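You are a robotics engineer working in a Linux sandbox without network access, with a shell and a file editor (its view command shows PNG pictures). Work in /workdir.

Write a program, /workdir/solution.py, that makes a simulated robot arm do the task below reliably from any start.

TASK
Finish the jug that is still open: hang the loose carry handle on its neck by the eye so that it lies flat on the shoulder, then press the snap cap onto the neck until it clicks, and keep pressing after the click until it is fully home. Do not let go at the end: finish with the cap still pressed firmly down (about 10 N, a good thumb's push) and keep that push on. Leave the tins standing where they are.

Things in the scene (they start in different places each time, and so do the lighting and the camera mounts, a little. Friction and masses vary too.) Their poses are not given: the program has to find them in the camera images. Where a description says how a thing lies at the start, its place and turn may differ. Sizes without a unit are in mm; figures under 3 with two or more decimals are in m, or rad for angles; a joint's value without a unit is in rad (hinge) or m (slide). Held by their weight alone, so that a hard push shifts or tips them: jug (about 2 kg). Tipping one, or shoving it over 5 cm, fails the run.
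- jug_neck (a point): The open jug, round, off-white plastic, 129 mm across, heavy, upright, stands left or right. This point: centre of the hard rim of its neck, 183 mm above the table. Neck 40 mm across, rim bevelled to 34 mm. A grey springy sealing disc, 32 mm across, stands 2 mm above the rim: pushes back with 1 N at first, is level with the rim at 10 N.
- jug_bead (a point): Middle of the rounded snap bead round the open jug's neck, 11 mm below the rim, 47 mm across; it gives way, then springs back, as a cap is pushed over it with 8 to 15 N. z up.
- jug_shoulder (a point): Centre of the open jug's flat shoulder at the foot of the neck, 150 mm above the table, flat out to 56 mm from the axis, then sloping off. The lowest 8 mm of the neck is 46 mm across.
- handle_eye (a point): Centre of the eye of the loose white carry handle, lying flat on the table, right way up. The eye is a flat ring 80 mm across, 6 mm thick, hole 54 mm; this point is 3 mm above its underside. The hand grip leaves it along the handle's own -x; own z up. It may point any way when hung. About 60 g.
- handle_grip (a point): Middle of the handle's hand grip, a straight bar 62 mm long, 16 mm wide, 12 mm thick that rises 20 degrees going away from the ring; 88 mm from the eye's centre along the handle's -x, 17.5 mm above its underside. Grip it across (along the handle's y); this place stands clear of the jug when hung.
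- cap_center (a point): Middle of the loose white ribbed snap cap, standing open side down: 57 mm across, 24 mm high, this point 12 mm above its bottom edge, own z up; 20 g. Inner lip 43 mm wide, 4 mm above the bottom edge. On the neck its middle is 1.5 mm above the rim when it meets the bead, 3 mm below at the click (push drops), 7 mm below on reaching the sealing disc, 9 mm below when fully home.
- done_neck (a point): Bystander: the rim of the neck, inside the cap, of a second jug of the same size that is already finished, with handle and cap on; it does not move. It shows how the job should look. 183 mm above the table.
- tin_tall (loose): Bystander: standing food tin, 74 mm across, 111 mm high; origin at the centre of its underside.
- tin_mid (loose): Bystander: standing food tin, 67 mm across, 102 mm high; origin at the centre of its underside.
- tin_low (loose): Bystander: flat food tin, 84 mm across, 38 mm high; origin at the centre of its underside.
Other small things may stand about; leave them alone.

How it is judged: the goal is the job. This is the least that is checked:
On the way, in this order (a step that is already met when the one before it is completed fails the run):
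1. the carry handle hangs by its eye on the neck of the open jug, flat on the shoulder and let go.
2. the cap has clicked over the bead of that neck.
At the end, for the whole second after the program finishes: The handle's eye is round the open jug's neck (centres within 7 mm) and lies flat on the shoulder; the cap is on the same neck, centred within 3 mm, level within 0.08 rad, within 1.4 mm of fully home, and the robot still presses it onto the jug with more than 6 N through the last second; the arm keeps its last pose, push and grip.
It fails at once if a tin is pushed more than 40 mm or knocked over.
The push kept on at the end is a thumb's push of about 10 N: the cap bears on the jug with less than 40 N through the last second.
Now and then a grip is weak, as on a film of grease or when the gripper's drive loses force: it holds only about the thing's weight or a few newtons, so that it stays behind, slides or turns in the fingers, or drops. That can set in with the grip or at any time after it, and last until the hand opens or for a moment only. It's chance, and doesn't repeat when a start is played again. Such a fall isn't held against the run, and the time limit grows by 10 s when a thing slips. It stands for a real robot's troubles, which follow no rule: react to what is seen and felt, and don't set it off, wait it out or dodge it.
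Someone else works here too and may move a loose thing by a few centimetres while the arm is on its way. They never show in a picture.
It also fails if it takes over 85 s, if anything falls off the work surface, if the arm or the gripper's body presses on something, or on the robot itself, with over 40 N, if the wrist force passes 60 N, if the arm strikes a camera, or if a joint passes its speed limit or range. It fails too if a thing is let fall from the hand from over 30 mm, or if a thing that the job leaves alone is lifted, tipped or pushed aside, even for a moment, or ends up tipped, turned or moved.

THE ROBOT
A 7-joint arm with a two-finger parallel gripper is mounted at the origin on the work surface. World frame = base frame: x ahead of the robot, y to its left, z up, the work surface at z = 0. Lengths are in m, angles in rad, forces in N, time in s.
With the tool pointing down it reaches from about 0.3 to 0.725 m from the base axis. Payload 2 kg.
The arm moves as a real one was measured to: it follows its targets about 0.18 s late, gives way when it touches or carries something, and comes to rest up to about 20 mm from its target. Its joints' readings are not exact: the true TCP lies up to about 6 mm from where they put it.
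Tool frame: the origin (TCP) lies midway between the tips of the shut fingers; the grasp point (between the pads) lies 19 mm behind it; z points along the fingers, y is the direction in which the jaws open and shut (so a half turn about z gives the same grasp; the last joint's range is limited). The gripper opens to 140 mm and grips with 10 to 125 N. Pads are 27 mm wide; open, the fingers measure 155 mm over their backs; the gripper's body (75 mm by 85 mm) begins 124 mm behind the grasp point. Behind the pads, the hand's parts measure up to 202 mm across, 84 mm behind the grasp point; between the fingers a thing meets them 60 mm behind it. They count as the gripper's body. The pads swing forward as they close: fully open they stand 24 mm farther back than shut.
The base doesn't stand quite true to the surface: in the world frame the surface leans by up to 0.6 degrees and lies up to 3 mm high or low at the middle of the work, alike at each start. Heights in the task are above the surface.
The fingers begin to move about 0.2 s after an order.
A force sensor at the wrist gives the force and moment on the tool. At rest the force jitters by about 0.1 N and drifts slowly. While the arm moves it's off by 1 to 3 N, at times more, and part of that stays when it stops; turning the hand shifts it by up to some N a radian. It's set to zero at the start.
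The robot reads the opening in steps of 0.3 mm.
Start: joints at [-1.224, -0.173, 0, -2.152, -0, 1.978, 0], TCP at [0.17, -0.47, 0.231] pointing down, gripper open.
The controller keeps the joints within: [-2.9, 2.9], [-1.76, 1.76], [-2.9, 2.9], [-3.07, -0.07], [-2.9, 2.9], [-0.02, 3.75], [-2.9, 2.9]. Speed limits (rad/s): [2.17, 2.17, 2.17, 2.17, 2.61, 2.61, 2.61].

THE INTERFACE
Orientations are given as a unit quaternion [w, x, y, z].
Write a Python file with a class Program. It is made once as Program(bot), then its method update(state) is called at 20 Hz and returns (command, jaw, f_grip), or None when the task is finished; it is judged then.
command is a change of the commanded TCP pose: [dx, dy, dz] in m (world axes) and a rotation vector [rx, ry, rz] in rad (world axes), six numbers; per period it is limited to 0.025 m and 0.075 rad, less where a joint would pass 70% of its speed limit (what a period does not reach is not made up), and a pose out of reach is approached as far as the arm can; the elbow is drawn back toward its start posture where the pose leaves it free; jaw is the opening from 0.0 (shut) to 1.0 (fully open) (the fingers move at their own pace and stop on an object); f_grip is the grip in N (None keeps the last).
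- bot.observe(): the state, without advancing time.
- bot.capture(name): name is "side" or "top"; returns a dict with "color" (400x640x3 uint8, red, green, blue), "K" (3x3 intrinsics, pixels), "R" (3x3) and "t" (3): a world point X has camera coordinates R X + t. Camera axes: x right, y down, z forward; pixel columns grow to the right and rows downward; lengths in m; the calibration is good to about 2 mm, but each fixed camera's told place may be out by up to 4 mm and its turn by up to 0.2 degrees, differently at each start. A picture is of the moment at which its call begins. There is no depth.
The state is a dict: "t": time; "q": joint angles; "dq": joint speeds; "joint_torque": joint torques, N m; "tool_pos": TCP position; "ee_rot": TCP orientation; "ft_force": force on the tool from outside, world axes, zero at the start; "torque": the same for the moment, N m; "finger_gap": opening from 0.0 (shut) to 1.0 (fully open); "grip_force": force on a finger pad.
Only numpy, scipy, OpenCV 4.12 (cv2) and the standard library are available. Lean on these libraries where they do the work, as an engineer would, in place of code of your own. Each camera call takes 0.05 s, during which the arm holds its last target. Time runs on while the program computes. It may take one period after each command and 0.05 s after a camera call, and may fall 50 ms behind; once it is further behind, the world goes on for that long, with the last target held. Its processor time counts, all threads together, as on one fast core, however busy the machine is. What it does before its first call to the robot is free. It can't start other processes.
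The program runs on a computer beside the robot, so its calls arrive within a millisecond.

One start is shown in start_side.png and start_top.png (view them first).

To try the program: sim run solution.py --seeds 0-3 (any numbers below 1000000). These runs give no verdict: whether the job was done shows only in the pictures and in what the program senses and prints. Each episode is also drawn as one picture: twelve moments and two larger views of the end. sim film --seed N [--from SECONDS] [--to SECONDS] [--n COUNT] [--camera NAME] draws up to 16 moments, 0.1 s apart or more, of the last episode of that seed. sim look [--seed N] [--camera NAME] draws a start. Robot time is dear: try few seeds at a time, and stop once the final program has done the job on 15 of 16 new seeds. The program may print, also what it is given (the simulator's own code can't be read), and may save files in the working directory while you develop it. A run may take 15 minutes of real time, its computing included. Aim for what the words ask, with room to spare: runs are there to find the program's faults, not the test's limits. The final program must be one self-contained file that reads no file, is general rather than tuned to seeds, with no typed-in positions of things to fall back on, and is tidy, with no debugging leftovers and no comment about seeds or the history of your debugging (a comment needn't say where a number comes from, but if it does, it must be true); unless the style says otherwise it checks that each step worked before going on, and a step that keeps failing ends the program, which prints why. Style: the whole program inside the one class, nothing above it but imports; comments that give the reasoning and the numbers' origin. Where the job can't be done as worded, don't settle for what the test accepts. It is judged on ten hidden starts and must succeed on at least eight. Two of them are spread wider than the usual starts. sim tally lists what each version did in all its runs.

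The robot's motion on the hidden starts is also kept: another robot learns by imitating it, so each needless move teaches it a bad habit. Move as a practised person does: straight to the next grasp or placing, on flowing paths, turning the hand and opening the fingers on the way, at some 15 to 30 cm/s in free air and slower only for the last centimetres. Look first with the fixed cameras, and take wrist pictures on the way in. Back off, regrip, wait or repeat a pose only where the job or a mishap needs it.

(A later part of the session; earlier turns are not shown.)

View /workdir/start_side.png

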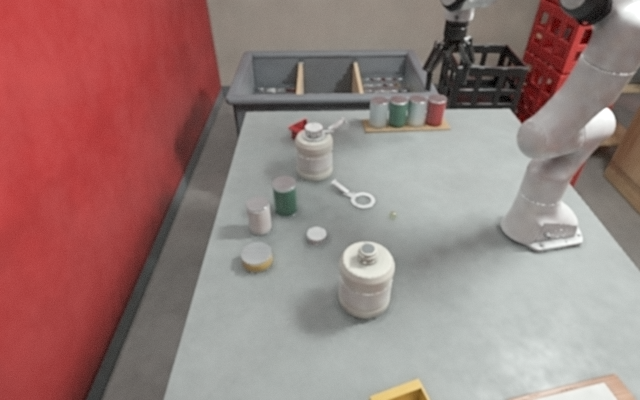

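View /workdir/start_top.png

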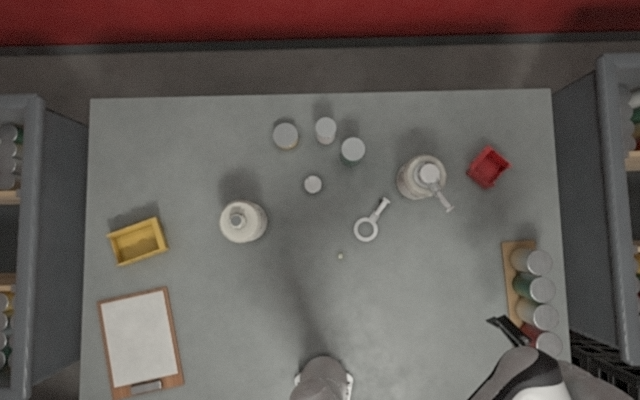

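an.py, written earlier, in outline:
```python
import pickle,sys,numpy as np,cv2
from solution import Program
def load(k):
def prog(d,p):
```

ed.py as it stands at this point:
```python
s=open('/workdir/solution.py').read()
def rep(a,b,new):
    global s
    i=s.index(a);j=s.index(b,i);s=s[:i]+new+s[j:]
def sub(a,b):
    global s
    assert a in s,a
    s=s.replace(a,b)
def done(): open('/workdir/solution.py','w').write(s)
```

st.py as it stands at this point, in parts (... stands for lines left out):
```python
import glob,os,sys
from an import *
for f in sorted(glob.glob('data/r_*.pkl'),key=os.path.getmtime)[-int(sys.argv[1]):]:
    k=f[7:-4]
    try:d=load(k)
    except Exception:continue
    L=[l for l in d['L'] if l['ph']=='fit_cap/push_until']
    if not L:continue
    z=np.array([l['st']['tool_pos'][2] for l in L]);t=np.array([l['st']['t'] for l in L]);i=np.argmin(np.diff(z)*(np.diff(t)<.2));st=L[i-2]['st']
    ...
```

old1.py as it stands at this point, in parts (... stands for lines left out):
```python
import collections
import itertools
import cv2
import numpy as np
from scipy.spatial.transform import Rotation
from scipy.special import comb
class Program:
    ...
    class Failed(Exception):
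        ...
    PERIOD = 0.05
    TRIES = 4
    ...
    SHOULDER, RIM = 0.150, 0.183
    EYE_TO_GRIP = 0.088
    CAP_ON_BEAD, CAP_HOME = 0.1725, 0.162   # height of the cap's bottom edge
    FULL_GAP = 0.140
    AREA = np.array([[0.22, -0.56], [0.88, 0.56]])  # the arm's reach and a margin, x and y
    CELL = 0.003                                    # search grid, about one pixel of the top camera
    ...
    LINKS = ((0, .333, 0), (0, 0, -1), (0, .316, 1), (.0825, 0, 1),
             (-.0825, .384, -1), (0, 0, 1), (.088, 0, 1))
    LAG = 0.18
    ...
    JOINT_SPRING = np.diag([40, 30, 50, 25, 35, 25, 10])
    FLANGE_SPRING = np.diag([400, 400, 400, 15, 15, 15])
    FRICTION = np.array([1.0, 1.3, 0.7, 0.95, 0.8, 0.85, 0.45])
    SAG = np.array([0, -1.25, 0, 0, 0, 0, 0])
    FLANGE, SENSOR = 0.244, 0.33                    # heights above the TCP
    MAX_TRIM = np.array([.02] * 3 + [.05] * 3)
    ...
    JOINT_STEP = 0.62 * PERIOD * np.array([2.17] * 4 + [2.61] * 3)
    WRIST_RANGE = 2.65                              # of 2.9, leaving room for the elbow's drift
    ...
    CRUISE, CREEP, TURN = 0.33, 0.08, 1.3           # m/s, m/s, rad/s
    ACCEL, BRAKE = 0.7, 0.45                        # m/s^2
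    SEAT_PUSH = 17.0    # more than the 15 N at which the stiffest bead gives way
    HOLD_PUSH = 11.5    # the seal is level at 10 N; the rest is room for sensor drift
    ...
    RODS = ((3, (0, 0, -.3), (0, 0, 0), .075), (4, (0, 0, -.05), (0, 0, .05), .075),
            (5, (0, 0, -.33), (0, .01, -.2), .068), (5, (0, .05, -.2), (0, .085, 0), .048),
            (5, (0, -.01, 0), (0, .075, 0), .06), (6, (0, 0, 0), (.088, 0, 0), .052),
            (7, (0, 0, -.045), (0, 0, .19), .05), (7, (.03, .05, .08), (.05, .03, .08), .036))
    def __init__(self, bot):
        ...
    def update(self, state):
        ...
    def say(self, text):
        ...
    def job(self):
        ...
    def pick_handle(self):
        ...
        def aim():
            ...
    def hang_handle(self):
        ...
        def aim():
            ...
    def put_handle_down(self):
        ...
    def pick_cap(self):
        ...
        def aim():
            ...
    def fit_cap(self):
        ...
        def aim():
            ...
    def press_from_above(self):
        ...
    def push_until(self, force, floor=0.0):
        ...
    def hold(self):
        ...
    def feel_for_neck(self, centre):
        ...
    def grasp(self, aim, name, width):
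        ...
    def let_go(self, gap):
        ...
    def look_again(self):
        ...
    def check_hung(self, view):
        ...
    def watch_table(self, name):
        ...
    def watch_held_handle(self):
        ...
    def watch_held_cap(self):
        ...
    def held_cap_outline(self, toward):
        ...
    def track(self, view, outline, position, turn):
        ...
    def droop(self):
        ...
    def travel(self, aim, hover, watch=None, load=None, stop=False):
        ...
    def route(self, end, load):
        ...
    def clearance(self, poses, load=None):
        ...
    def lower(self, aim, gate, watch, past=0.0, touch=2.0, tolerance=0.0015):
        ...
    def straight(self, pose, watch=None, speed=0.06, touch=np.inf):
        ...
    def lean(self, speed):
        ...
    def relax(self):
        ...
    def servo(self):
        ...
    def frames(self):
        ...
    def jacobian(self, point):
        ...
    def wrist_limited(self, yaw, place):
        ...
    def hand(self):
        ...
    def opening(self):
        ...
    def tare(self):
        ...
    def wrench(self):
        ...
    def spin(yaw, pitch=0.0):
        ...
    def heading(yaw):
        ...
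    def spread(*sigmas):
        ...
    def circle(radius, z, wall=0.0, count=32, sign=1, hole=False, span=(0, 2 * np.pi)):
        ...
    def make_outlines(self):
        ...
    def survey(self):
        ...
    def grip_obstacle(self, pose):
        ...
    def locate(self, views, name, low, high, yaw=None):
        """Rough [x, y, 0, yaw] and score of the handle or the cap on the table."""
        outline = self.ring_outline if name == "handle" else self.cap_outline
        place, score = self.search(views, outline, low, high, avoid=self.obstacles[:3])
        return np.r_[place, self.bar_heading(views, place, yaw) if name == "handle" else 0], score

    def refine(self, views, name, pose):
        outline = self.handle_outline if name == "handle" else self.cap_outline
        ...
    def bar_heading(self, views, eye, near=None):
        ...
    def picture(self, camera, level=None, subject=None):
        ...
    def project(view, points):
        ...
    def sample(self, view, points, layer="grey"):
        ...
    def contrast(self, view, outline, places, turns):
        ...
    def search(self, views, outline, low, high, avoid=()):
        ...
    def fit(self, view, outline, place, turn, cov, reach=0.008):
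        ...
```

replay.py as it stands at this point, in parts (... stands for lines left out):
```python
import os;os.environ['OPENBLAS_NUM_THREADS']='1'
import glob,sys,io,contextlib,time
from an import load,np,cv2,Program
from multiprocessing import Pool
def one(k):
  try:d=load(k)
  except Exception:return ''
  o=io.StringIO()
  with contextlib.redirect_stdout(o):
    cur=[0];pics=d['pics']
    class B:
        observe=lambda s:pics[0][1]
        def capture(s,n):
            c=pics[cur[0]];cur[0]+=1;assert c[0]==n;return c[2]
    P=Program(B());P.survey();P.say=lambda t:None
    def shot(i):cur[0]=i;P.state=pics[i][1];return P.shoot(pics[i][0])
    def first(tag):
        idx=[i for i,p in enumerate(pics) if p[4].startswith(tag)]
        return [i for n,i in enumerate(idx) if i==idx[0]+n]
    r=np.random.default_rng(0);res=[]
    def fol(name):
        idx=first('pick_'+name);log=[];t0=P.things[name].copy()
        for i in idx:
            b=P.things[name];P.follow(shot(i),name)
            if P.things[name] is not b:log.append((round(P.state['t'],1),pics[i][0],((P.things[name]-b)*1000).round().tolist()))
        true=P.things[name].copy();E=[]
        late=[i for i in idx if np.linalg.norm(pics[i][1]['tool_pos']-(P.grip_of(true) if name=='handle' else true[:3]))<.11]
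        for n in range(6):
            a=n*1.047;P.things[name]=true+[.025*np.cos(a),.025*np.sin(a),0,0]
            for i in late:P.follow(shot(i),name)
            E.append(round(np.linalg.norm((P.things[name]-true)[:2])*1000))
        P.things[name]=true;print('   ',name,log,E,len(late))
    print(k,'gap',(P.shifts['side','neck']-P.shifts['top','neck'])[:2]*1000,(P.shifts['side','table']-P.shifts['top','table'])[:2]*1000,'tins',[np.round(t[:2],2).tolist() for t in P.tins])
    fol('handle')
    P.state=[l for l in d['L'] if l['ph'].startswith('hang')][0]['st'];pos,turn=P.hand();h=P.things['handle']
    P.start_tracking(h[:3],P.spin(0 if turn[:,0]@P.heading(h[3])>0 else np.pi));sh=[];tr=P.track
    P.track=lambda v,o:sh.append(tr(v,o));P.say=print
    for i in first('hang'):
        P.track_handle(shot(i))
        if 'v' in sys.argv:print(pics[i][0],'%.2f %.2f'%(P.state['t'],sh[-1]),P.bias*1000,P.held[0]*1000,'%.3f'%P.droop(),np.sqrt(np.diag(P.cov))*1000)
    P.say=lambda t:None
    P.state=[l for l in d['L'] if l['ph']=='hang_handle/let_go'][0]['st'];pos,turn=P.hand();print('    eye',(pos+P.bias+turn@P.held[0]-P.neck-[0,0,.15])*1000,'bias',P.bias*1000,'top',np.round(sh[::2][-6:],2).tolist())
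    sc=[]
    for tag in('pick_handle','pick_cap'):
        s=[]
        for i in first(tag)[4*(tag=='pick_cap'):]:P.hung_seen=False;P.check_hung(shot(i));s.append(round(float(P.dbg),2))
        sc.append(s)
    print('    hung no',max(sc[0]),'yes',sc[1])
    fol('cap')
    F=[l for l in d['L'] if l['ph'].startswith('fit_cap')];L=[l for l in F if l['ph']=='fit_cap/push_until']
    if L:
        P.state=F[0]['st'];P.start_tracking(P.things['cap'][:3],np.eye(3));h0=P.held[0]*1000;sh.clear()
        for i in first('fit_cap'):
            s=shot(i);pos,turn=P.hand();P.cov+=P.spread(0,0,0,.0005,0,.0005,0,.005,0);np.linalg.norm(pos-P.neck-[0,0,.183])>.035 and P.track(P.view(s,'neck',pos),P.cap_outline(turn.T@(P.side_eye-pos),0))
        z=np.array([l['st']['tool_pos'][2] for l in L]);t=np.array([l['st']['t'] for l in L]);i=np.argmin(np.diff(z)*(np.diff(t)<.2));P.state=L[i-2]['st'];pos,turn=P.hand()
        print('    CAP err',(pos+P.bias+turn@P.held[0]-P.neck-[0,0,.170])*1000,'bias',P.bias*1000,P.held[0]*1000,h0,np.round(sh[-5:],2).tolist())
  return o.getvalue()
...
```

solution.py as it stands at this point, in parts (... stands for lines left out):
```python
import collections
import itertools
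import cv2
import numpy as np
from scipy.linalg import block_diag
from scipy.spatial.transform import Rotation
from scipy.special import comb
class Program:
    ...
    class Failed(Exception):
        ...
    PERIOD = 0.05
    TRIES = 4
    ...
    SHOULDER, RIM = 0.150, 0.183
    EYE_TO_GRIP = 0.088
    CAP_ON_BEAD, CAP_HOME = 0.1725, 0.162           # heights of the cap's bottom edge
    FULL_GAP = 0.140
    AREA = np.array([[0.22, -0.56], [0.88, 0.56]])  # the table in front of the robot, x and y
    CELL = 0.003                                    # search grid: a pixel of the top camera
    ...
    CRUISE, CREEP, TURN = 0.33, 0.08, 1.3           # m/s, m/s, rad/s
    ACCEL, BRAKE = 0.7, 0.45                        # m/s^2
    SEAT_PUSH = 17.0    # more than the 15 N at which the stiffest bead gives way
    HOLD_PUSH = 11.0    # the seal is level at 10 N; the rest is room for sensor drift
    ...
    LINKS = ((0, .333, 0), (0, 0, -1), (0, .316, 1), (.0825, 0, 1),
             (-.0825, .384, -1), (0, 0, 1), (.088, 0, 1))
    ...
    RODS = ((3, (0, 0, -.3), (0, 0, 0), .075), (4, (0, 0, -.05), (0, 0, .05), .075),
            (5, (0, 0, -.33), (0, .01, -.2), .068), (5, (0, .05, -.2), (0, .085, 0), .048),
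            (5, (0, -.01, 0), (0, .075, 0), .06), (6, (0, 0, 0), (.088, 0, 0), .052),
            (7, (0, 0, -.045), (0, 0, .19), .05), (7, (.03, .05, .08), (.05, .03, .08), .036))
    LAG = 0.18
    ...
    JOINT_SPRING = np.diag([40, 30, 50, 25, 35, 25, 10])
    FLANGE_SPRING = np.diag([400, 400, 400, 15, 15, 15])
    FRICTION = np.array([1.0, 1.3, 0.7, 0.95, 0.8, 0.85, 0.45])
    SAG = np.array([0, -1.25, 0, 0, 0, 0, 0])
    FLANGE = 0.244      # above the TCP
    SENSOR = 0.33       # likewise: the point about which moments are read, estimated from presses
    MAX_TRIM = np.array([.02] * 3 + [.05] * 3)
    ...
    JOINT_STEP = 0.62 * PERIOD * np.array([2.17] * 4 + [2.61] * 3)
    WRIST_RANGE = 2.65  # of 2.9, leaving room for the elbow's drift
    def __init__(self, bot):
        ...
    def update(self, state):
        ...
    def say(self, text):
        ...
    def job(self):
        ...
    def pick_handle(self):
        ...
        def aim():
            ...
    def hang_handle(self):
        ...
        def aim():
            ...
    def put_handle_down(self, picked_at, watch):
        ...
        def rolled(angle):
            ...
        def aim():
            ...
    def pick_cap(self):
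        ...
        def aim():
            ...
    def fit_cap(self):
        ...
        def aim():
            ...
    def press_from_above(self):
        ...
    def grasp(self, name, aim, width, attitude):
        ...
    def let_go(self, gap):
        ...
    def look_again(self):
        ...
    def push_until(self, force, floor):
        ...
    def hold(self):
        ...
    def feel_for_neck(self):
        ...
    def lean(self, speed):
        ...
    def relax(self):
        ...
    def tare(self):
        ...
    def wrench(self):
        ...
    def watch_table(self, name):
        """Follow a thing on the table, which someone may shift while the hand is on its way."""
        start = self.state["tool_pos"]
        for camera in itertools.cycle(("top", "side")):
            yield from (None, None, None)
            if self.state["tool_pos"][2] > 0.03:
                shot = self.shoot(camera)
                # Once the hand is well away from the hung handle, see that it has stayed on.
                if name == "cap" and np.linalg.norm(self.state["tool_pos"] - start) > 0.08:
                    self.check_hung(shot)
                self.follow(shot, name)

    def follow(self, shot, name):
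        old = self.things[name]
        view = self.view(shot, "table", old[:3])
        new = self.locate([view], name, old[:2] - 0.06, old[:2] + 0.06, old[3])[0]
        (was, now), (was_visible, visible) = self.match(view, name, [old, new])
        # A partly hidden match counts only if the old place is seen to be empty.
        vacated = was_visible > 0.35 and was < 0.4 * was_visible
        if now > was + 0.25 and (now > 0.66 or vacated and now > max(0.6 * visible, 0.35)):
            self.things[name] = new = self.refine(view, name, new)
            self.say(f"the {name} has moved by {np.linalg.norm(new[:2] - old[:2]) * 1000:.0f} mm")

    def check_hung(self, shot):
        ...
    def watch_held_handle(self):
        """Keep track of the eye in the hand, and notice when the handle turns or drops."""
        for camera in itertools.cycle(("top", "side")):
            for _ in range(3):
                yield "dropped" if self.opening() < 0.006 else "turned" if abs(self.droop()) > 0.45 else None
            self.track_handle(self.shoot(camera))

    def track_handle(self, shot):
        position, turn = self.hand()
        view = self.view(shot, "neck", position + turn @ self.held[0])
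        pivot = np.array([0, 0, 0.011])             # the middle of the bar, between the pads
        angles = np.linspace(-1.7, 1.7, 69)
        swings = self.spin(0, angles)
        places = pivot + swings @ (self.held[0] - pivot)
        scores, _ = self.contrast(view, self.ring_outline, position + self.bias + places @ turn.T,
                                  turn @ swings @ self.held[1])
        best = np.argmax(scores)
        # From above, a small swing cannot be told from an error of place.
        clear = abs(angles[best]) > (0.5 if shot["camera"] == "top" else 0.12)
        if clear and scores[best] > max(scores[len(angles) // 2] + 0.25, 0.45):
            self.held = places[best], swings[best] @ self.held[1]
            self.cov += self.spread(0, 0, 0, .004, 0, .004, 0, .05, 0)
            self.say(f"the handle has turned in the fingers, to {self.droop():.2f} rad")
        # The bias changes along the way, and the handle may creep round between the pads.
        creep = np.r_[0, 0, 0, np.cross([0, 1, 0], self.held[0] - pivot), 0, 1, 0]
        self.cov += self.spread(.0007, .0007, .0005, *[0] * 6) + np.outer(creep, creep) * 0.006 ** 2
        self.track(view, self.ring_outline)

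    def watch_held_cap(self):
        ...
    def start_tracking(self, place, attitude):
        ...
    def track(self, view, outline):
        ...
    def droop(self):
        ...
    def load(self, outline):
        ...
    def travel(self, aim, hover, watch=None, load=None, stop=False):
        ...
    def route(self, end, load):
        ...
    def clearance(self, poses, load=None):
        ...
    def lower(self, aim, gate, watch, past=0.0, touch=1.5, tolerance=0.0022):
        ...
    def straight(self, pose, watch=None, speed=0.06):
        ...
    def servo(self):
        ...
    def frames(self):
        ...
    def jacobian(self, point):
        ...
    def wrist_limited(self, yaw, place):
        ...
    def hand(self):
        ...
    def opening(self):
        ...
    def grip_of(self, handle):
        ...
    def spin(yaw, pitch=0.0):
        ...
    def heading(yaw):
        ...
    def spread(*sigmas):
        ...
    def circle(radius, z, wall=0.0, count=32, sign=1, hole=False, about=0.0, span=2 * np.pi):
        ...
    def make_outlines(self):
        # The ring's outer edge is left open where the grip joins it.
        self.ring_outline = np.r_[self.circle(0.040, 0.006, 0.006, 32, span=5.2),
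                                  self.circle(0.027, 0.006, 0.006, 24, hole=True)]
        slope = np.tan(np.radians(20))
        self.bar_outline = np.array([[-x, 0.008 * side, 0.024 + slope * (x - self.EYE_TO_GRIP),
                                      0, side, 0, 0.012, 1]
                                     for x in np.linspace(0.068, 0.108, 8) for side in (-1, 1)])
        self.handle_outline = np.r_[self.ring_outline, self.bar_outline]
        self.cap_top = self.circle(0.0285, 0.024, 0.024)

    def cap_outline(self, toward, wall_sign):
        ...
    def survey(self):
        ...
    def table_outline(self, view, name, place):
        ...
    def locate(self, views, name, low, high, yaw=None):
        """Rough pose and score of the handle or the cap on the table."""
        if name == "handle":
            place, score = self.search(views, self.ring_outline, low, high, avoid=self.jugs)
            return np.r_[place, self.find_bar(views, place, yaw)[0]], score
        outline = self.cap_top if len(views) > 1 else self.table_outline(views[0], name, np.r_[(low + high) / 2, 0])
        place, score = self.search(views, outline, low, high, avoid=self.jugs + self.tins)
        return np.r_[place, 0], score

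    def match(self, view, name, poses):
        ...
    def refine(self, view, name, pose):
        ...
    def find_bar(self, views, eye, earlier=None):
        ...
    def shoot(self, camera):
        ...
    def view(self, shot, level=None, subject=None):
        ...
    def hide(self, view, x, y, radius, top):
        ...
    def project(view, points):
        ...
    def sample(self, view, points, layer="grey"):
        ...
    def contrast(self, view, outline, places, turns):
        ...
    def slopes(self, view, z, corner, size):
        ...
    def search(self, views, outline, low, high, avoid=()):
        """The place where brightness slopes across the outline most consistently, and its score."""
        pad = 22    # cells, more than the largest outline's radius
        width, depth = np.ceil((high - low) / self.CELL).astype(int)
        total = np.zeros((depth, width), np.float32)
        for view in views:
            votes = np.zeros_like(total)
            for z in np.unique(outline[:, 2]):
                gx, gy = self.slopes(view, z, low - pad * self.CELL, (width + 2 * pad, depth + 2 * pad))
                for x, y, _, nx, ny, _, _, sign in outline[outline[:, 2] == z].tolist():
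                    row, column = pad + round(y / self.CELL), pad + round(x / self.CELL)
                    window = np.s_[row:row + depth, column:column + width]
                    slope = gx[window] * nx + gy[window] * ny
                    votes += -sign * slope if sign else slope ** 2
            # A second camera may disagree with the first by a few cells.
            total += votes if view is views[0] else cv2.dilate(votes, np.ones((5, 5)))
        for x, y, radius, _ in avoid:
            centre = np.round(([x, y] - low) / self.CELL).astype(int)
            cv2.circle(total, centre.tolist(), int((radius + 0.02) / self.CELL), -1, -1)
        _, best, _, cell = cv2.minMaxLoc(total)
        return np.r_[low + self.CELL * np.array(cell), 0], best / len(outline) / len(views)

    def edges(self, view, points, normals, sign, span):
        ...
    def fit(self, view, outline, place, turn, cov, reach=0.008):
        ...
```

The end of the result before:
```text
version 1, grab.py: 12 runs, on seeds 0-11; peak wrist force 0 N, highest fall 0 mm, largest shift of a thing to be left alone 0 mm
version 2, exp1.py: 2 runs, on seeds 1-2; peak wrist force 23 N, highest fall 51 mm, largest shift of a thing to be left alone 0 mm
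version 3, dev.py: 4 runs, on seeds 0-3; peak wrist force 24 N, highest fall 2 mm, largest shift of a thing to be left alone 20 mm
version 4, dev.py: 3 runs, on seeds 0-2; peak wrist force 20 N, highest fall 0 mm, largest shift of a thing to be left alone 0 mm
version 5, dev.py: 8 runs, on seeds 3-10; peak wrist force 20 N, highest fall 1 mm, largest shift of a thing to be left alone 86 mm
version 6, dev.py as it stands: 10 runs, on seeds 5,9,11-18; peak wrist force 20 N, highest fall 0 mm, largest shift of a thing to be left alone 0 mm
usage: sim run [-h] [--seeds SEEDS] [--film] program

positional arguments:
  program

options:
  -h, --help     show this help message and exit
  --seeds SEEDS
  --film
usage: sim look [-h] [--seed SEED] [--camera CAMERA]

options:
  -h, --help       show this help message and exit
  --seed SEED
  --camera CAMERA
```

```bash
cd /workdir && cat > mont.py <<'E'
import glob,os
from an import *
out=[]
for f in sorted(glob.glob('data/r_*.pkl'),key=os.path.getmtime):
    d=pickle.load(open(f,'rb'));c=d['pics'][0][2]['color']
    if c.ndim<3:c=cv2.imdecode(c,1)
    c=np.ascontiguousarray(c[100:320,190:490,::-1]);c=np.clip(c*(235/np.percentile(c,99.5)),0,255).astype(np.uint8);c=cv2.resize(c,None,fx=1.3,fy=1.3,interpolation=cv2.INTER_CUBIC)
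    cv2.putText(c,f[7:-4],(2,14),0,.5,(0,255,255));out.append(c)
out+=[out[0]*0]*(-len(out)%4)
cv2.imwrite('a.png',np.vstack([np.hstack(out[i:i+4]) for i in range(0,len(out),4)]))
E
python3 mont.py
```

View /workdir/a.png

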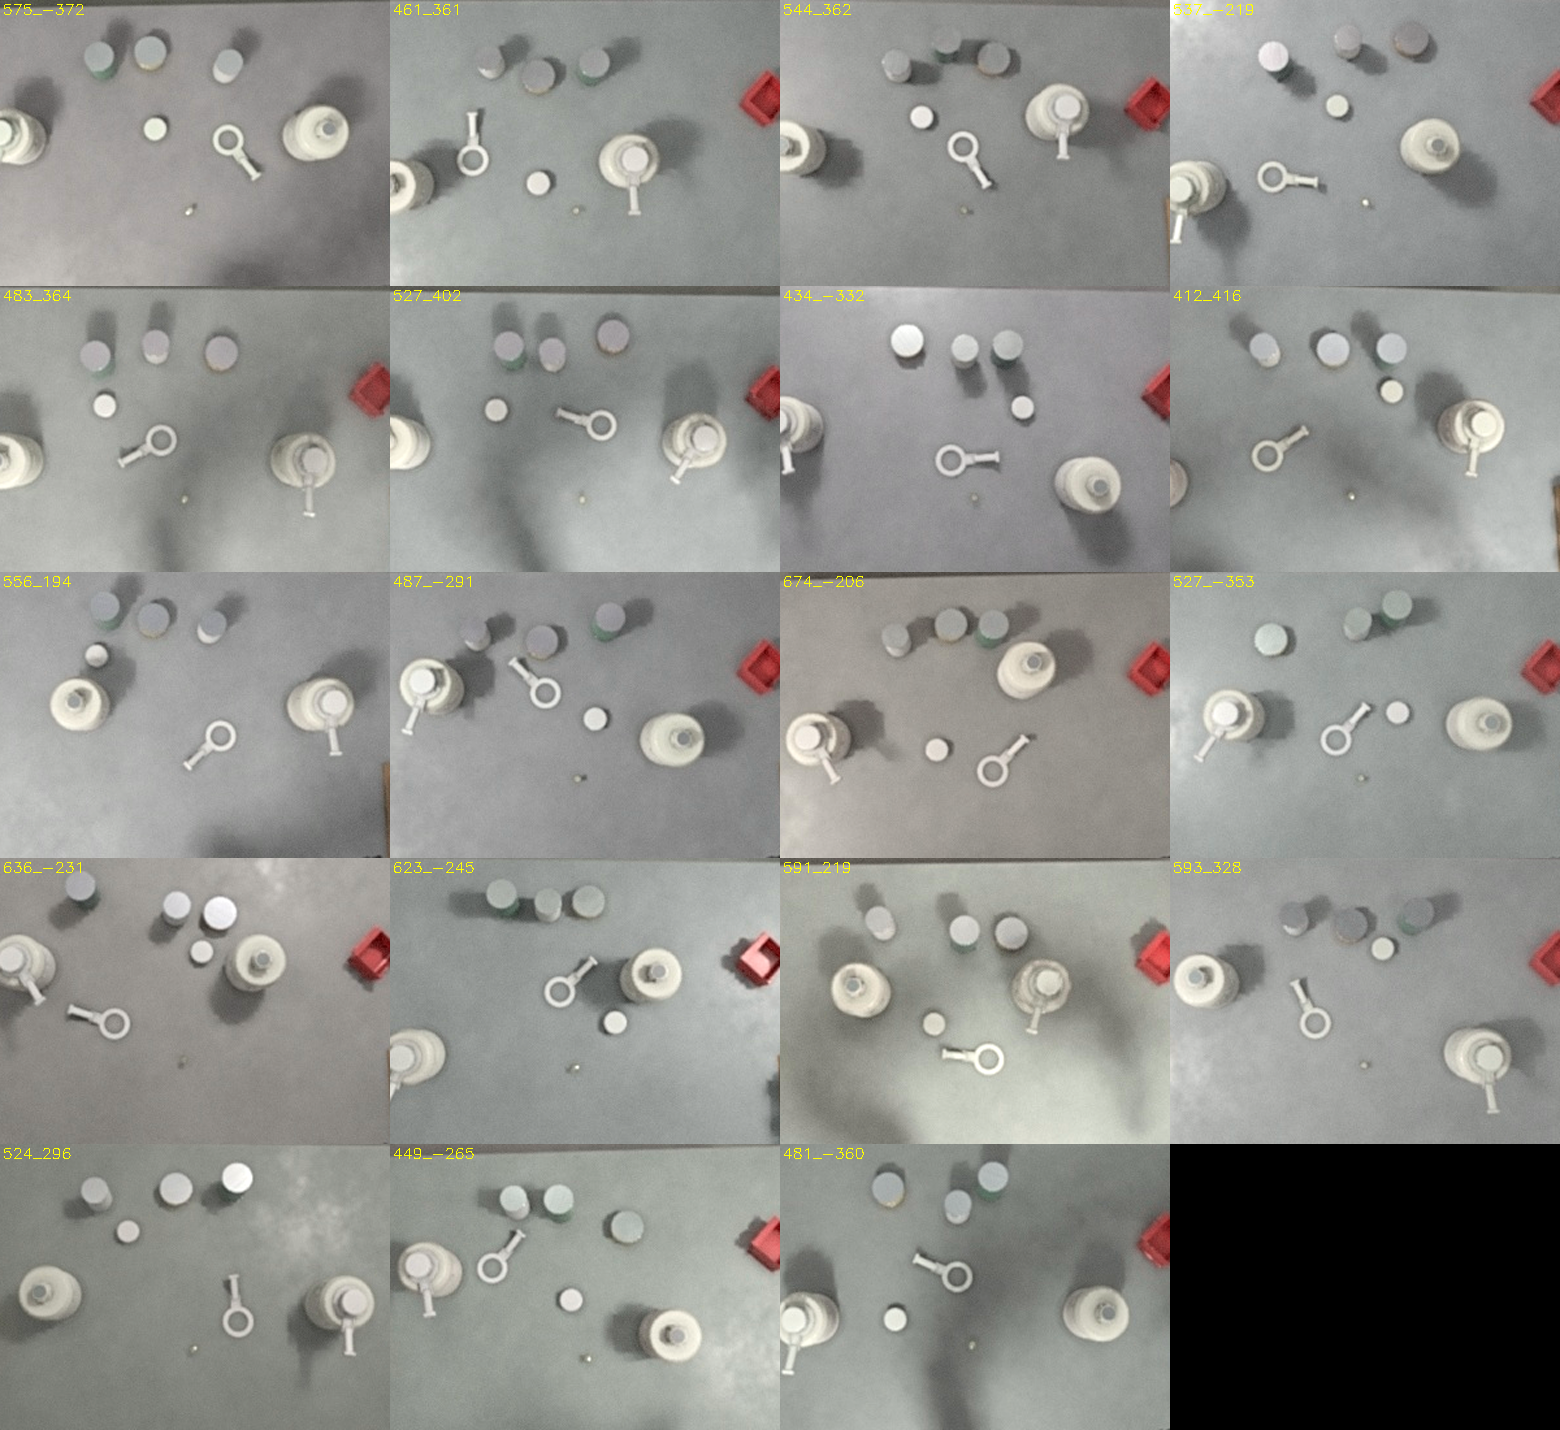

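```bash
cd /workdir && python3 an.py 449_-265 pic 2.2 6.5 a.png M; python3 - <<'E'
from an import *
import glob
# mean plan view of the handle in its own frame
acc=[]
for f in glob.glob('data/r_*.pkl'):
    try:d=load(f[7:-4])
    except Exception as e: continue
    pics=d['pics'];cur=[0]
    class B:
        observe=lambda s:pics[0][1]
        def capture(s,n):
            c=pics[cur[0]];cur[0]+=1;return c[2]
    P=Program(B());P.survey();cur[0]=0;v=P.view(P.shoot('top'),'table');h=P.things['handle']
    X,Y=np.meshgrid(np.arange(-.15,.05,.0005),np.arange(-.05,.05,.0005));Z=np.clip(.024+np.tan(.349)*(-X-.088),.006,.036)
    g=P.sample(v,np.stack([X,Y,Z],-1)@P.spin(h[3]).T+h[:3]);acc.append(g/np.median(g))
m=np.mean(acc,0);m=cv2.resize(np.clip((m-.7)*255,0,255).astype(np.uint8),None,fx=3,fy=3);m=cv2.cvtColor(m,8)
for x in range(0,1200,60):m[::4,x]=(0,0,255)
for y in range(0,600,60):m[y,::4]=(0,0,255)
cv2.imwrite('b.png',m)
E
```

View /workdir/a.png

View /workdir/b.png

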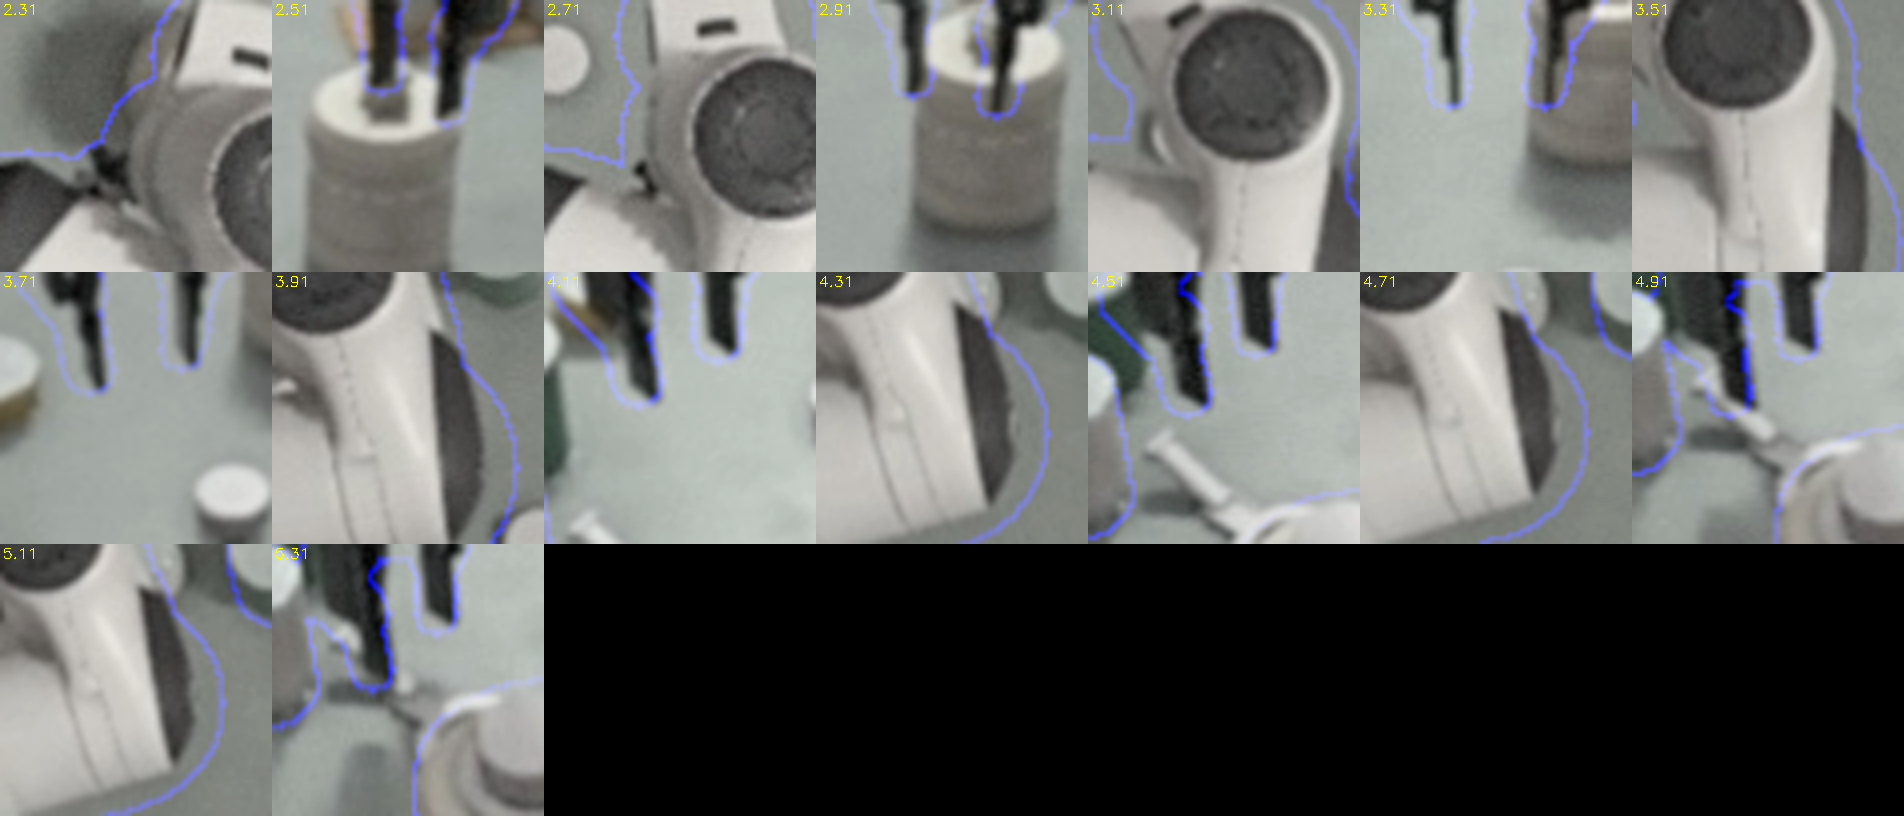

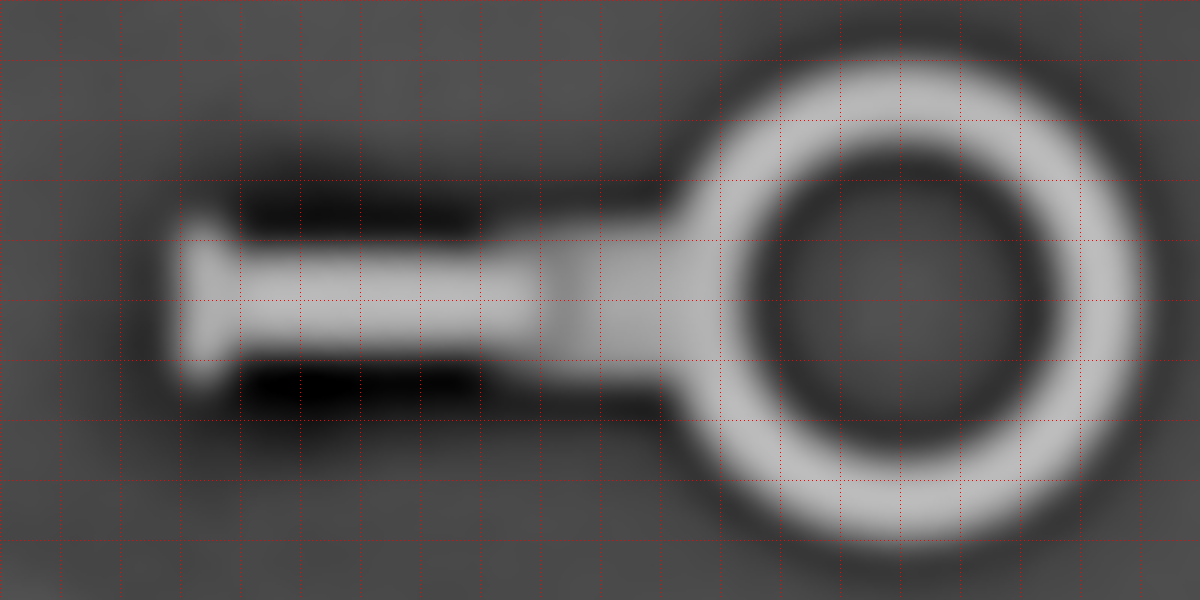

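```bash
cd /workdir && cp solution.py v6.py && python3 replay.py > rep_old.txt; python3 - <<'E'
from ed import *
sub('''        self.handle_outline = np.r_[self.ring_outline, self.bar_outline]
''','''        # The tab between ring and bar, and the knob at the bar's end, as measured in top pictures.
        tab = [[-x, 0.013 * side, 0.006, 0, side, 0, 0.006, 1] for x in (0.044, 0.052) for side in (-1, 1)]
        knob = [[-0.121, y, 0.035, -1, 0, 0, 0.012, 1] for y in np.linspace(-0.01, 0.01, 4)]
        self.handle_outline = np.r_[self.ring_outline, self.bar_outline, tab, knob]
''')
sub('''            place, score = self.search(views, self.ring_outline, low, high, avoid=self.jugs)
''','''            outline = self.ring_outline
            if yaw is not None:
                # With the yaw known the grip helps, which matters when the eye is hidden.
                outline = self.handle_outline @ block_diag(self.spin(yaw), self.spin(yaw), 1, 1).T
            place, score = self.search(views, outline, low, high, avoid=self.jugs)
''')
sub('''        pad = 22    # cells, more than the largest outline's radius
''','''        pad = int(abs(outline[:, :2]).max() / self.CELL) + 2
''')
sub('''        vacated = was_visible > 0.35 and was < 0.4 * was_visible
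        if now > was + 0.25 and (now > 0.66 or vacated and now > max(0.6 * visible, 0.35)):
''','''        vacated = was_visible > 0.25 and was < 0.45 * was_visible
        self.dbg = was, was_visible, now, visible
        if now > max(was + 0.25, 0.66) or vacated and now > max(was + 0.18, 0.6 * visible, 0.22):
''')
rep('''        for camera in itertools.cycle(("top", "side")):
            for _ in range(3):
                yield "dropped" if self.opening() < 0.006''','''        # The bias changes along the way''','''        recent = collections.deque(maxlen=2)
        for camera in itertools.cycle(("top", "side")):
            for _ in range(3):
                yield "dropped" if self.opening() < 0.006 else "turned" if self.droop() > 0.45 else None
            self.track_handle(self.shoot(camera), recent)

    def track_handle(self, shot, recent):
        position, turn = self.hand()
        view = self.view(shot, "neck", position + turn @ self.held[0])
        recent.append((view, position, turn))
        # The eye may be far from where it is thought to be: swung down about the pads by its
        # weight, or gripped elsewhere along the bar. It takes both cameras to tell which.
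        pivot, (place, attitude) = np.array([0, 0, 0.011]), self.held
        swings = self.spin(0, np.sign(attitude[1, 1]) * (np.linspace(0, 1.7, 35) - self.droop()))
        slides = np.outer(np.linspace(-0.03, 0.03, 21), attitude[:, 0])
        places = np.r_[[place], pivot + swings @ (place - pivot), place + slides]
        attitudes = np.r_[[attitude], swings @ attitude, [attitude] * len(slides)]
        scores = np.array([self.contrast(v, self.ring_outline, p + self.bias + places @ r.T, r @ attitudes)[0]
                           for v, p, r in recent])
        best = np.argmax(scores.sum(0))
        gains = scores[:, best] - scores[:, 0]
        if (len(recent) == 2 and gains.sum() > 0.35 and gains.min() > -0.05 and scores[:, best].max() > 0.45
                and np.linalg.norm(places[best] - place) > 0.008):
            self.held = places[best], attitudes[best]
            self.cov += self.spread(0, 0, 0, .004, 0, .004, 0, .05, 0)
            self.say(f"the eye is {np.linalg.norm(places[best] - place) * 1000:.0f} mm from where it was "
                     f"in the hand, and droops by {self.droop():.2f} rad")
''')
done()
s=open('replay.py').read()
s=s.replace("    for i in first('hang'):\n        P.track_handle(shot(i))","    import collections;rec=collections.deque(maxlen=2)\n    for i in first('hang'):\n        P.track_handle(shot(i),rec)")
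s=s.replace("((P.things[name]-b)*1000).round().tolist()))","((P.things[name]-b)*1000).round().tolist(),np.round(P.dbg,2).tolist()))")
open('replay.py','w').write(s)
E
python3 replay.py > rep_new.txt; grep -E "gap|handle|cap \[" rep_old.txt | cut -c1-150; echo; grep -v hung rep_new.txt | cut -c1-220
```

```text
575_-372 gap [ 1.7 -5.8] [ 1.6 -6.1] tins [[0.78, 0.16], [0.8, 0.04], [0.76, -0.16]]
    handle [] [2, 0, 0, 1, 1, 1] 7
    cap [] [3, 2, 2, 3, 3, 2] 6
461_361 gap [-9.  -2.8] [-5.2 -1.6] tins [[0.75, -0.1], [0.74, 0.03], [0.77, 0.15]]
    handle [] [2, 1, 2, 2, 2, 2] 6
    cap [] [1, 2, 1, 3, 2, 1] 6
544_362 gap [1.3 2.6] [1.5 2.9] tins [[0.75, 0.12], [0.79, -0.14], [0.81, -0.01]]
    handle [(2.4, 'top', [17.0, -9.0, -0.0, 6.0])] [2, 3, 3, 2, 4, 4] 7
    cap [] [1, 1, 1, 1, 1, 1] 6
537_-219 gap [-1.  -1.2] [-1.2 -1.3] tins [[0.75, 0.17], [0.83, -0.18], [0.8, -0.01]]
    handle [(2.5, 'side', [-13.0, 22.0, 0.0, 8.0])] [3, 1, 25, 2, 1, 1] 5
    cap [] [1, 1, 2, 1, 1, 1] 5
483_364 gap [1.1 0.1] [0.9 0.6] tins [[0.74, 0.16], [0.77, -0.16], [0.78, 0.01]]
    handle [] [0, 1, 0, 0, 0, 1] 6
    cap [] [2, 2, 2, 2, 2, 1] 5
527_402 gap [1.2 1.1] [2.6 4.4] tins [[0.76, 0.12], [0.82, -0.14], [0.76, 0.02]]
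    handle [] [1, 1, 1, 0, 0, 0] 6
    cap [] [1, 2, 1, 2, 2, 1] 5
434_-332 gap [2.4 0.7] [2.6 0.6] tins [[0.76, -0.13], [0.79, 0.12], [0.76, -0.03]]
    handle [] [1, 1, 1, 1, 1, 1] 5
    cap [] [2, 2, 1, 2, 2, 1] 6
412_416 gap [-3.9 -6.2] [-2.9 -4.6] tins [[0.76, -0.15], [0.77, -0.01], [0.76, 0.16]]
    handle [(2.9, 'side', [8.0, 11.0, 0.0, 53.0])] [0, 0, 0, 1, 0, 0] 5
    cap [] [4, 2, 1, 1, 2, 1] 5
556_194 gap [-1.9  4.1] [-1.5  5. ] tins [[0.8, 0.14], [0.79, 0.02], [0.77, -0.13]]
    handle [] [0, 0, 0, 0, 0, 0] 6
    cap [] [2, 0, 0, 2, 2, 1] 5
487_-291 gap [ 0.7 -0.2] [ 1.1 -0.6] tins [[0.78, -0.15], [0.74, 0.02], [0.77, 0.2]]
    handle [] [1, 2, 1, 1, 1, 1] 5
    cap [] [2, 2, 2, 1, 2, 1] 5
674_-206 gap [-1.4  6.5] [-1.1  6. ] tins [[0.78, -0.13], [0.81, -0.02], [0.77, 0.12]]
    handle [(2.0, 'top', [-19.0, -11.0, -0.0, -7.0])] [0, 0, 1, 0, 0, 0] 5
    cap [] [2, 1, 2, 2, 2, 1] 4
527_-353 gap [-4.8 -2.4] [-4.9 -2.9] tins [[0.82, -0.16], [0.75, 0.17], [0.79, -0.06]]
    handle [(2.0, 'side', [-18.0, -28.0, 0.0, 21.0])] [1, 1, 1, 1, 1, 1] 6
    cap [] [3, 4, 3, 3, 3, 3] 5
636_-231 gap [ 4.  -3.4] [ 4.2 -3. ] tins [[0.81, 0.2], [0.77, -0.15], [0.78, -0.04]]
    handle [] [0, 0, 0, 0, 0, 0] 6
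    cap [] [4, 4, 4, 4, 4, 25] 5
623_-245 gap [ 2.3 -2.6] [ 2.6 -2.5] tins [[0.82, 0.12], [0.82, -0.1], [0.8, 0.01]]
    handle [] [2, 2, 2, 2, 2, 3] 4
    cap [] [2, 25, 25, 25, 25, 25] 5
591_219 gap [ 8.1 -3.1] [ 7.5 -2.4] tins [[0.73, -0.04], [0.74, -0.16], [0.76, 0.18]]
    handle [] [0, 1, 1, 2, 0, 1] 5
    cap [] [25, 2, 1, 1, 0, 2] 4
593_328 gap [ 2.6 -9. ] [ 3.9 -9.2] tins [[0.76, -0.18], [0.76, 0.12], [0.75, -0.05]]
    handle [] [2, 1, 2, 2, 2, 2] 5
    cap [] [1, 1, 2, 1, 1, 2] 5
524_296 gap [-2.6 -1. ] [-3.2 -0.2] tins [[0.82, -0.16], [0.81, -0.01], [0.79, 0.19]]
    handle [] [1, 1, 1, 1, 1, 1] 5
    cap [] [2, 1, 2, 1, 1, 1] 5
449_-265 gap [ 6.3 -0.5] [5.6 0.5] tins [[0.78, -0.01], [0.72, -0.18], [0.8, 0.11]]
    handle [] [25, 25, 25, 25, 25, 25] 4
the handle has turned in the fingers, to -0.17 rad
    cap [] [25, 25, 25, 25, 25, 25] 4
481_-360 gap [-0.1  3.3] [-0.8  3.3] tins [[0.81, -0.1], [0.8, 0.17], [0.74, -0.01]]
    handle [(2.5, 'side', [31.0, 17.0, 0.0, -2.0])] [1, 0, 0, 0, 1, 0] 5
the handle has turned in the fingers, to 0.17 rad
the handle has turned in the fingers, to -0.76 rad
the handle has turned in the fingers, to 0.25 rad
    cap [] [0, 0, 0, 0, 0, 0] 5

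575_-372 gap [ 1.9 -6.4] [ 1.6 -6.4] tins [[0.78, 0.16], [0.8, 0.04], [0.76, -0.16]]
    handle [] [1, 0, 0, 0, 1, 1] 7
    eye [ 0.  -1.3 -0.4] bias [-3.3 11.5 -0.5] top [0.93, 1.0, 1.0, 1.0, 0.98, 0.95]
    cap [] [2, 2, 2, 2, 2, 2] 6
    CAP err [-1.5  0.2 -1.8] bias [-3.3 11.5 -0.5] [ 3.   0.  -2.6] [ 2.5  0.  -4.4] [0.81, 0.82, 0.89, 0.78, 0.76]
461_361 gap [-9.  -2.7] [-5.  -1.3] tins [[0.75, -0.1], [0.74, 0.03], [0.77, 0.15]]
    handle [] [1, 1, 2, 1, 1, 1] 6
    eye [-2.4 -0.1  1.9] bias [-2.   2.7 -1.4] top [0.81, 0.91, 0.92, 0.92, 0.94, 0.89]
    cap [] [1, 2, 3, 3, 2, 2] 6
    CAP err [0.2 0.7 0.1] bias [-2.   2.7 -1.5] [-6.4  0.  -3.5] [-1.3  0.  -3. ] [0.55, 0.57, 0.61, 0.58, 0.54]
544_362 gap [1.7 2.6] [1.7 2.9] tins [[0.75, 0.12], [0.79, -0.14], [0.81, -0.01]]
    handle [(2.4, 'top', [17.0, -9.0, -0.0, 2.0], [-0.3400000035762787, 0.9800000190734863, 1.0, 1.0])] [3, 3, 3, 3, 4, 4] 7
    eye [-0.4 -0.1  3.6] bias [-1.2  3.5  0.9] top [1.0, 1.0, 1.0, 1.0, 0.93, 0.69]
    cap [] [1, 1, 1, 1, 1, 1] 6
    CAP err [ 0.8  1.6 -3. ] bias [-1.2  3.4  0.9] [ 0.1 -0.  -5.1] [ 0.2  0.  -5.8] [0.69, 0.65, 0.68, 0.61, 0.67]
537_-219 gap [-0.7 -1.3] [-1.1 -1.4] tins [[0.75, 0.17], [0.83, -0.18], [0.8, -0.01]]
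    handle [(2.5, 'side', [-13.0, 22.0, 0.0, 11.0], [-0.05000000074505806, 0.7799999713897705, 0.6100000143051147, 0.6100000143051147])] [1, 1, 2, 0, 1, 1] 5
    eye [-0.7 -0.6 -0. ] bias [-2.6  2.6  0. ] top [0.64, 0.87, 0.91, 0.95, 0.98, 0.8]
    cap [] [1, 1, 2, 1, 1, 1] 5
    CAP err [-0.9  1.1 -1. ] bias [-2.6  2.5 -0.1] [ 2.  -0.1 -4.2] [ 0.7  0.  -5.8] [0.6, 0.66, 0.62, 0.63, 0.6]
483_364 gap [1.3 0.1] [1.1 0.6] tins [[0.74, 0.16], [0.77, -0.16], [0.78, 0.01]]
    handle [] [1, 1, 0, 1, 1, 1] 6
    eye [-0.5  0.3  1.2] bias [-5.2  0.2 -0.5] top [0.42, 0.82, 0.95, 0.84, 1.0, 0.91]
    cap [] [1, 2, 1, 3, 3, 2] 5
    CAP err [0.2 1.4 1.3] bias [-5.1  0.  -0.5] [ 4.  -0.1 -4.4] [ 3.6  0.  -5.4] [0.53, 0.59, 0.52, 0.55, 0.62]
527_402 gap [1.3 0.7] [2.4 3.9] tins [[0.76, 0.12], [0.82, -0.14], [0.76, 0.02]]
    handle [] [1, 1, 0, 3, 1, 0] 6
    eye [ 0.  -0.7  1.5] bias [-4.8  2.3 -0.7] top [0.89, 0.88, 0.9, 0.82, 0.86, 0.97]
    cap [] [1, 1, 1, 1, 1, 1] 5
    CAP err [0.7 0.8 2. ] bias [-4.8  2.2 -0.8] [ 6.1 -0.1 -3.5] [ 4.3  0.  -5.3] [0.41, 0.57, 0.51, 0.58, 0.48]
434_-332 gap [2.5 0.8] [2.7 0.6] tins [[0.76, -0.13], [0.79, 0.12], [0.76, -0.03]]
    handle [] [1, 1, 1, 1, 2, 1] 5
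    eye [-0.4  0.1 -0.6] bias [-1.4  4.3  0.1] top [0.91, 0.89, 0.94, 0.9, 0.9, 0.8]
    cap [] [2, 1, 1, 1, 1, 1] 6
    CAP err [-1.  -0.  -0.6] bias [-1.2  4.1  0. ] [-2.1  0.  -4.5] [-0.5  0.  -5.9] [0.57, 0.64, 0.76, 0.83, 0.78]
412_416 gap [-3.9 -6.1] [-3.  -4.5] tins [[0.76, -0.15], [0.77, -0.01], [0.76, 0.16]]
    handle [(2.9, 'side', [8.0, 11.0, 0.0, 38.0], [-0.23999999463558197, 1.0, 0.9200000166893005, 1.0])] [0, 0, 0, 0, 0, 0] 5
    eye [-0.7 -0.2  2.8] bias [-5.5 -3.1 -0.3] top [0.92, 0.79, 0.92, 1.0, 1.0, 0.96]
    cap [] [3, 2, 1, 1, 3, 2] 5
    CAP err [0.5 0.1 2.5] bias [-5.5 -3.  -0.2] [-5.3 -0.  -5.7] [-2.1  0.  -5.4] [0.52, 0.5, 0.58, 0.5, 0.53]
556_194 gap [-2.   3.9] [-0.9  4.9] tins [[0.8, 0.14], [0.79, 0.02], [0.77, -0.13]]
    handle [] [1, 0, 0, 1, 1, 1] 6
    eye [-0.6 -0.2  1.4] bias [-3.5  3.8  0.2] top [0.32, 0.53, 0.63, 0.63, 0.69, 0.57]
    cap [] [3, 2, 2, 2, 1, 1] 5
    CAP err [ 0.8  1.1 -0.6] bias [-3.5  3.8  0.2] [ 4.3 -0.  -5.5] [ 2.9  0.  -6.3] [0.65, 0.74, 0.65, 0.67, 0.64]
487_-291 gap [0.7 0.1] [ 1.2 -0.3] tins [[0.78, -0.15], [0.74, 0.02], [0.77, 0.2]]
    handle [] [1, 1, 1, 1, 1, 1] 5
    eye [ 1.4 -0.3 -1. ] bias [-4.6  8.5 -0.6] top [0.75, 0.87, 0.88, 0.9, 1.0, 0.72]
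    cap [] [3, 2, 2, 1, 1, 1] 5
    CAP err [0.3 1.1 0.9] bias [-4.5  8.3 -0.5] [ 2.  -0.  -2.4] [-1.   0.  -5.3] [0.46, 0.4, 0.81, 0.77, 0.89]
674_-206 gap [-1.3  6. ] [-0.6  5.6] tins [[0.78, -0.13], [0.81, -0.02], [0.77, 0.12]]
    handle [(2.0, 'top', [-19.0, -11.0, -0.0, -8.0], [-0.17000000178813934, 0.9599999785423279, 0.7400000095367432, 0.7799999713897705])] [1, 1, 1, 1, 1, 1] 5
the eye is 9 mm from where it was in the hand, and droops by 0.10 rad
    eye [ 0.5 -1.6 -2. ] bias [ 0.1  8.9 -1.1] top [0.29, 0.36, 0.36, 0.51, 0.52, 0.53]
    cap [] [2, 2, 2, 1, 2, 2] 4
    CAP err [-2.   0.2 -3.4] bias [ 0.2  8.8 -1.1] [-2.9  0.  -4.7] [-0.2  0.  -4.3] [0.53, 0.58, 0.83, 0.81]
527_-353 gap [-5.1 -2.6] [-4.9 -3.2] tins [[0.82, -0.16], [0.75, 0.17], [0.79, -0.06]]
    handle [(2.0, 'side', [-18.0, -27.0, 0.0, 29.0], [-0.15000000596046448, 1.0, 0.9599999785423279, 1.0])] [2, 1, 2, 1, 1, 2] 6
    eye [-0.7 -1.2 -1.5] bias [-2.8  5.9 -1.3] top [0.86, 0.89, 0.98, 1.0, 1.0, 0.8]
    cap [] [3, 3, 4, 3, 2, 3] 5
    CAP err [-1.8 -0.1  0.2] bias [-3.   5.9 -1.4] [-0.8 -0.  -1.9] [ 1.2  0.  -4.4] [0.65, 0.72, 0.78, 0.83, 0.9]
636_-231 gap [ 4.2 -3.4] [ 4.2 -3.2] tins [[0.81, 0.2], [0.77, -0.15], [0.78, -0.04]]
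    handle [] [0, 0, 0, 0, 0, 0] 6
    eye [ 0.6  0.3 -1.1] bias [-5.4  8.2  1.1] top [0.62, 0.85, 0.6, 0.68, 0.85, 0.83]
    cap [] [3, 4, 4, 4, 4, 25] 5
    CAP err [-2.8  1.9 -1.9] bias [-5.2  8.1  1.1] [ 1.2 -0.  -6.7] [-0.8  0.  -7.2] [0.64, 0.67, 0.66, 0.74]
623_-245 gap [ 2.7 -3.1] [ 2.8 -2.6] tins [[0.82, 0.12], [0.82, -0.1], [0.8, 0.01]]
    handle [] [2, 2, 2, 3, 3, 3] 4
    eye [ 0.4 -0.4 -0.3] bias [-3.3  6.3 -0.6] top [0.75, 0.68, 0.6, 0.6, 0.84, 0.83]
    cap [] [1, 25, 25, 25, 25, 25] 5
    CAP err [-1.4  0.7 -1.1] bias [-3.   6.  -0.7] [-1.3  0.  -4.2] [ 0.3  0.  -5.1] [0.3, 0.61, 0.45]
591_219 gap [ 7.9 -3.2] [ 7.5 -2.2] tins [[0.73, -0.04], [0.74, -0.16], [0.76, 0.18]]
    handle [] [0, 1, 1, 0, 0, 0] 5
    eye [1.  1.  2.1] bias [-6.8  1.8  0.2] top [0.68, 0.58, 0.38, 0.46, 0.5, 0.5]
    cap [] [1, 1, 1, 1, 2, 1] 4
    CAP err [0.6 1.5 0.9] bias [-6.9  1.4  0.1] [-0.7 -0.1 -4. ] [-1.5  0.  -5.9] [0.55, 0.53, 0.38, 0.53, 0.46]
593_328 gap [ 2.9 -9. ] [ 4.  -9.2] tins [[0.76, -0.18], [0.76, 0.12], [0.75, -0.05]]
    handle [] [2, 1, 2, 2, 1, 1] 5
the eye is 9 mm from where it was in the hand, and droops by 0.10 rad
    eye [-0.8 -0.5  3.8] bias [-7.7  4.6 -1.4] top [0.87, 0.47, 0.56, 0.57, 0.66, 0.59]
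    cap [] [2, 2, 2, 1, 2, 2] 5
    CAP err [0.3 2.4 2.2] bias [-7.6  4.5 -1.3] [-1.5  0.  -3.6] [-0.8  0.  -4.6] [0.59, 0.59, 0.53, 0.49]
524_296 gap [-2.7 -0.8] [-3.2 -0.1] tins [[0.82, -0.16], [0.81, -0.01], [0.79, 0.19]]
    handle [] [1, 1, 0, 1, 2, 0] 5
    eye [-0.3  0.4  2.9] bias [-7.9  4.6  0.5] top [1.0, 0.87, 0.8, 0.93, 0.93, 0.96]
    cap [] [2, 1, 0, 1, 1, 1] 5
    CAP err [1.4 1.9 1.3] bias [-7.7  4.4  0.6] [-1.4  0.1 -4.5] [-0.6  0.  -6.5] [0.33, 0.38, 0.52, 0.51]
449_-265 gap [ 6.3 -0.5] [5.6 0.5] tins [[0.78, -0.01], [0.72, -0.18], [0.8, 0.11]]
    handle [(3.7, 'side', [17.0, -8.0, -0.0, 16.0], [-0.09000000357627869, 0.2800000011920929, 0.36000001430511475, 0.38999998569488525])] [25, 25, 25, 25, 25, 25] 4
    eye [-18.9  -2.1   2.5] bias [-2.8 -2.8  1.1] top [0.28, 0.35, 0.1, 0.0, 0.0, 0.0]
    cap [] [25, 25, 25, 25, 25, 25] 4
    CAP err [-1.1 -3.8 -1.5] bias [-2.8 -2.6  1.2] [-0.9  0.  -5.6] [-2.   0.  -6.9] [0.76, 0.87, 0.84, 0.74, 0.73]
481_-360 gap [-0.1  3.4] [-0.8  3.5] tins [[0.81, -0.1], [0.8, 0.17], [0.74, -0.01]]
    handle [(2.5, 'side', [31.0, 17.0, 0.0, 3.0], [-0.019999999552965164, 1.0, 0.9900000095367432, 1.0])] [1, 0, 1, 1, 1, 0] 5
the eye is 12 mm from where it was in the hand, and droops by 0.15 rad
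    eye [-175.5   15.   -15. ] bias [-3.   6.9 -1.2] top [0.82, 0.62, 0.41, 0.59, 0.81, 0.73]
    cap [] [0, 0, 0, 0, 2, 0] 5
    CAP err [-2.6 -1.7 -4.5] bias [-3.1  6.5 -1.2] [-3.1 -0.  -3.7] [ 0.1  0.  -4.1] [0.56, 0.62, 0.77, 0.84, 0.85]
```

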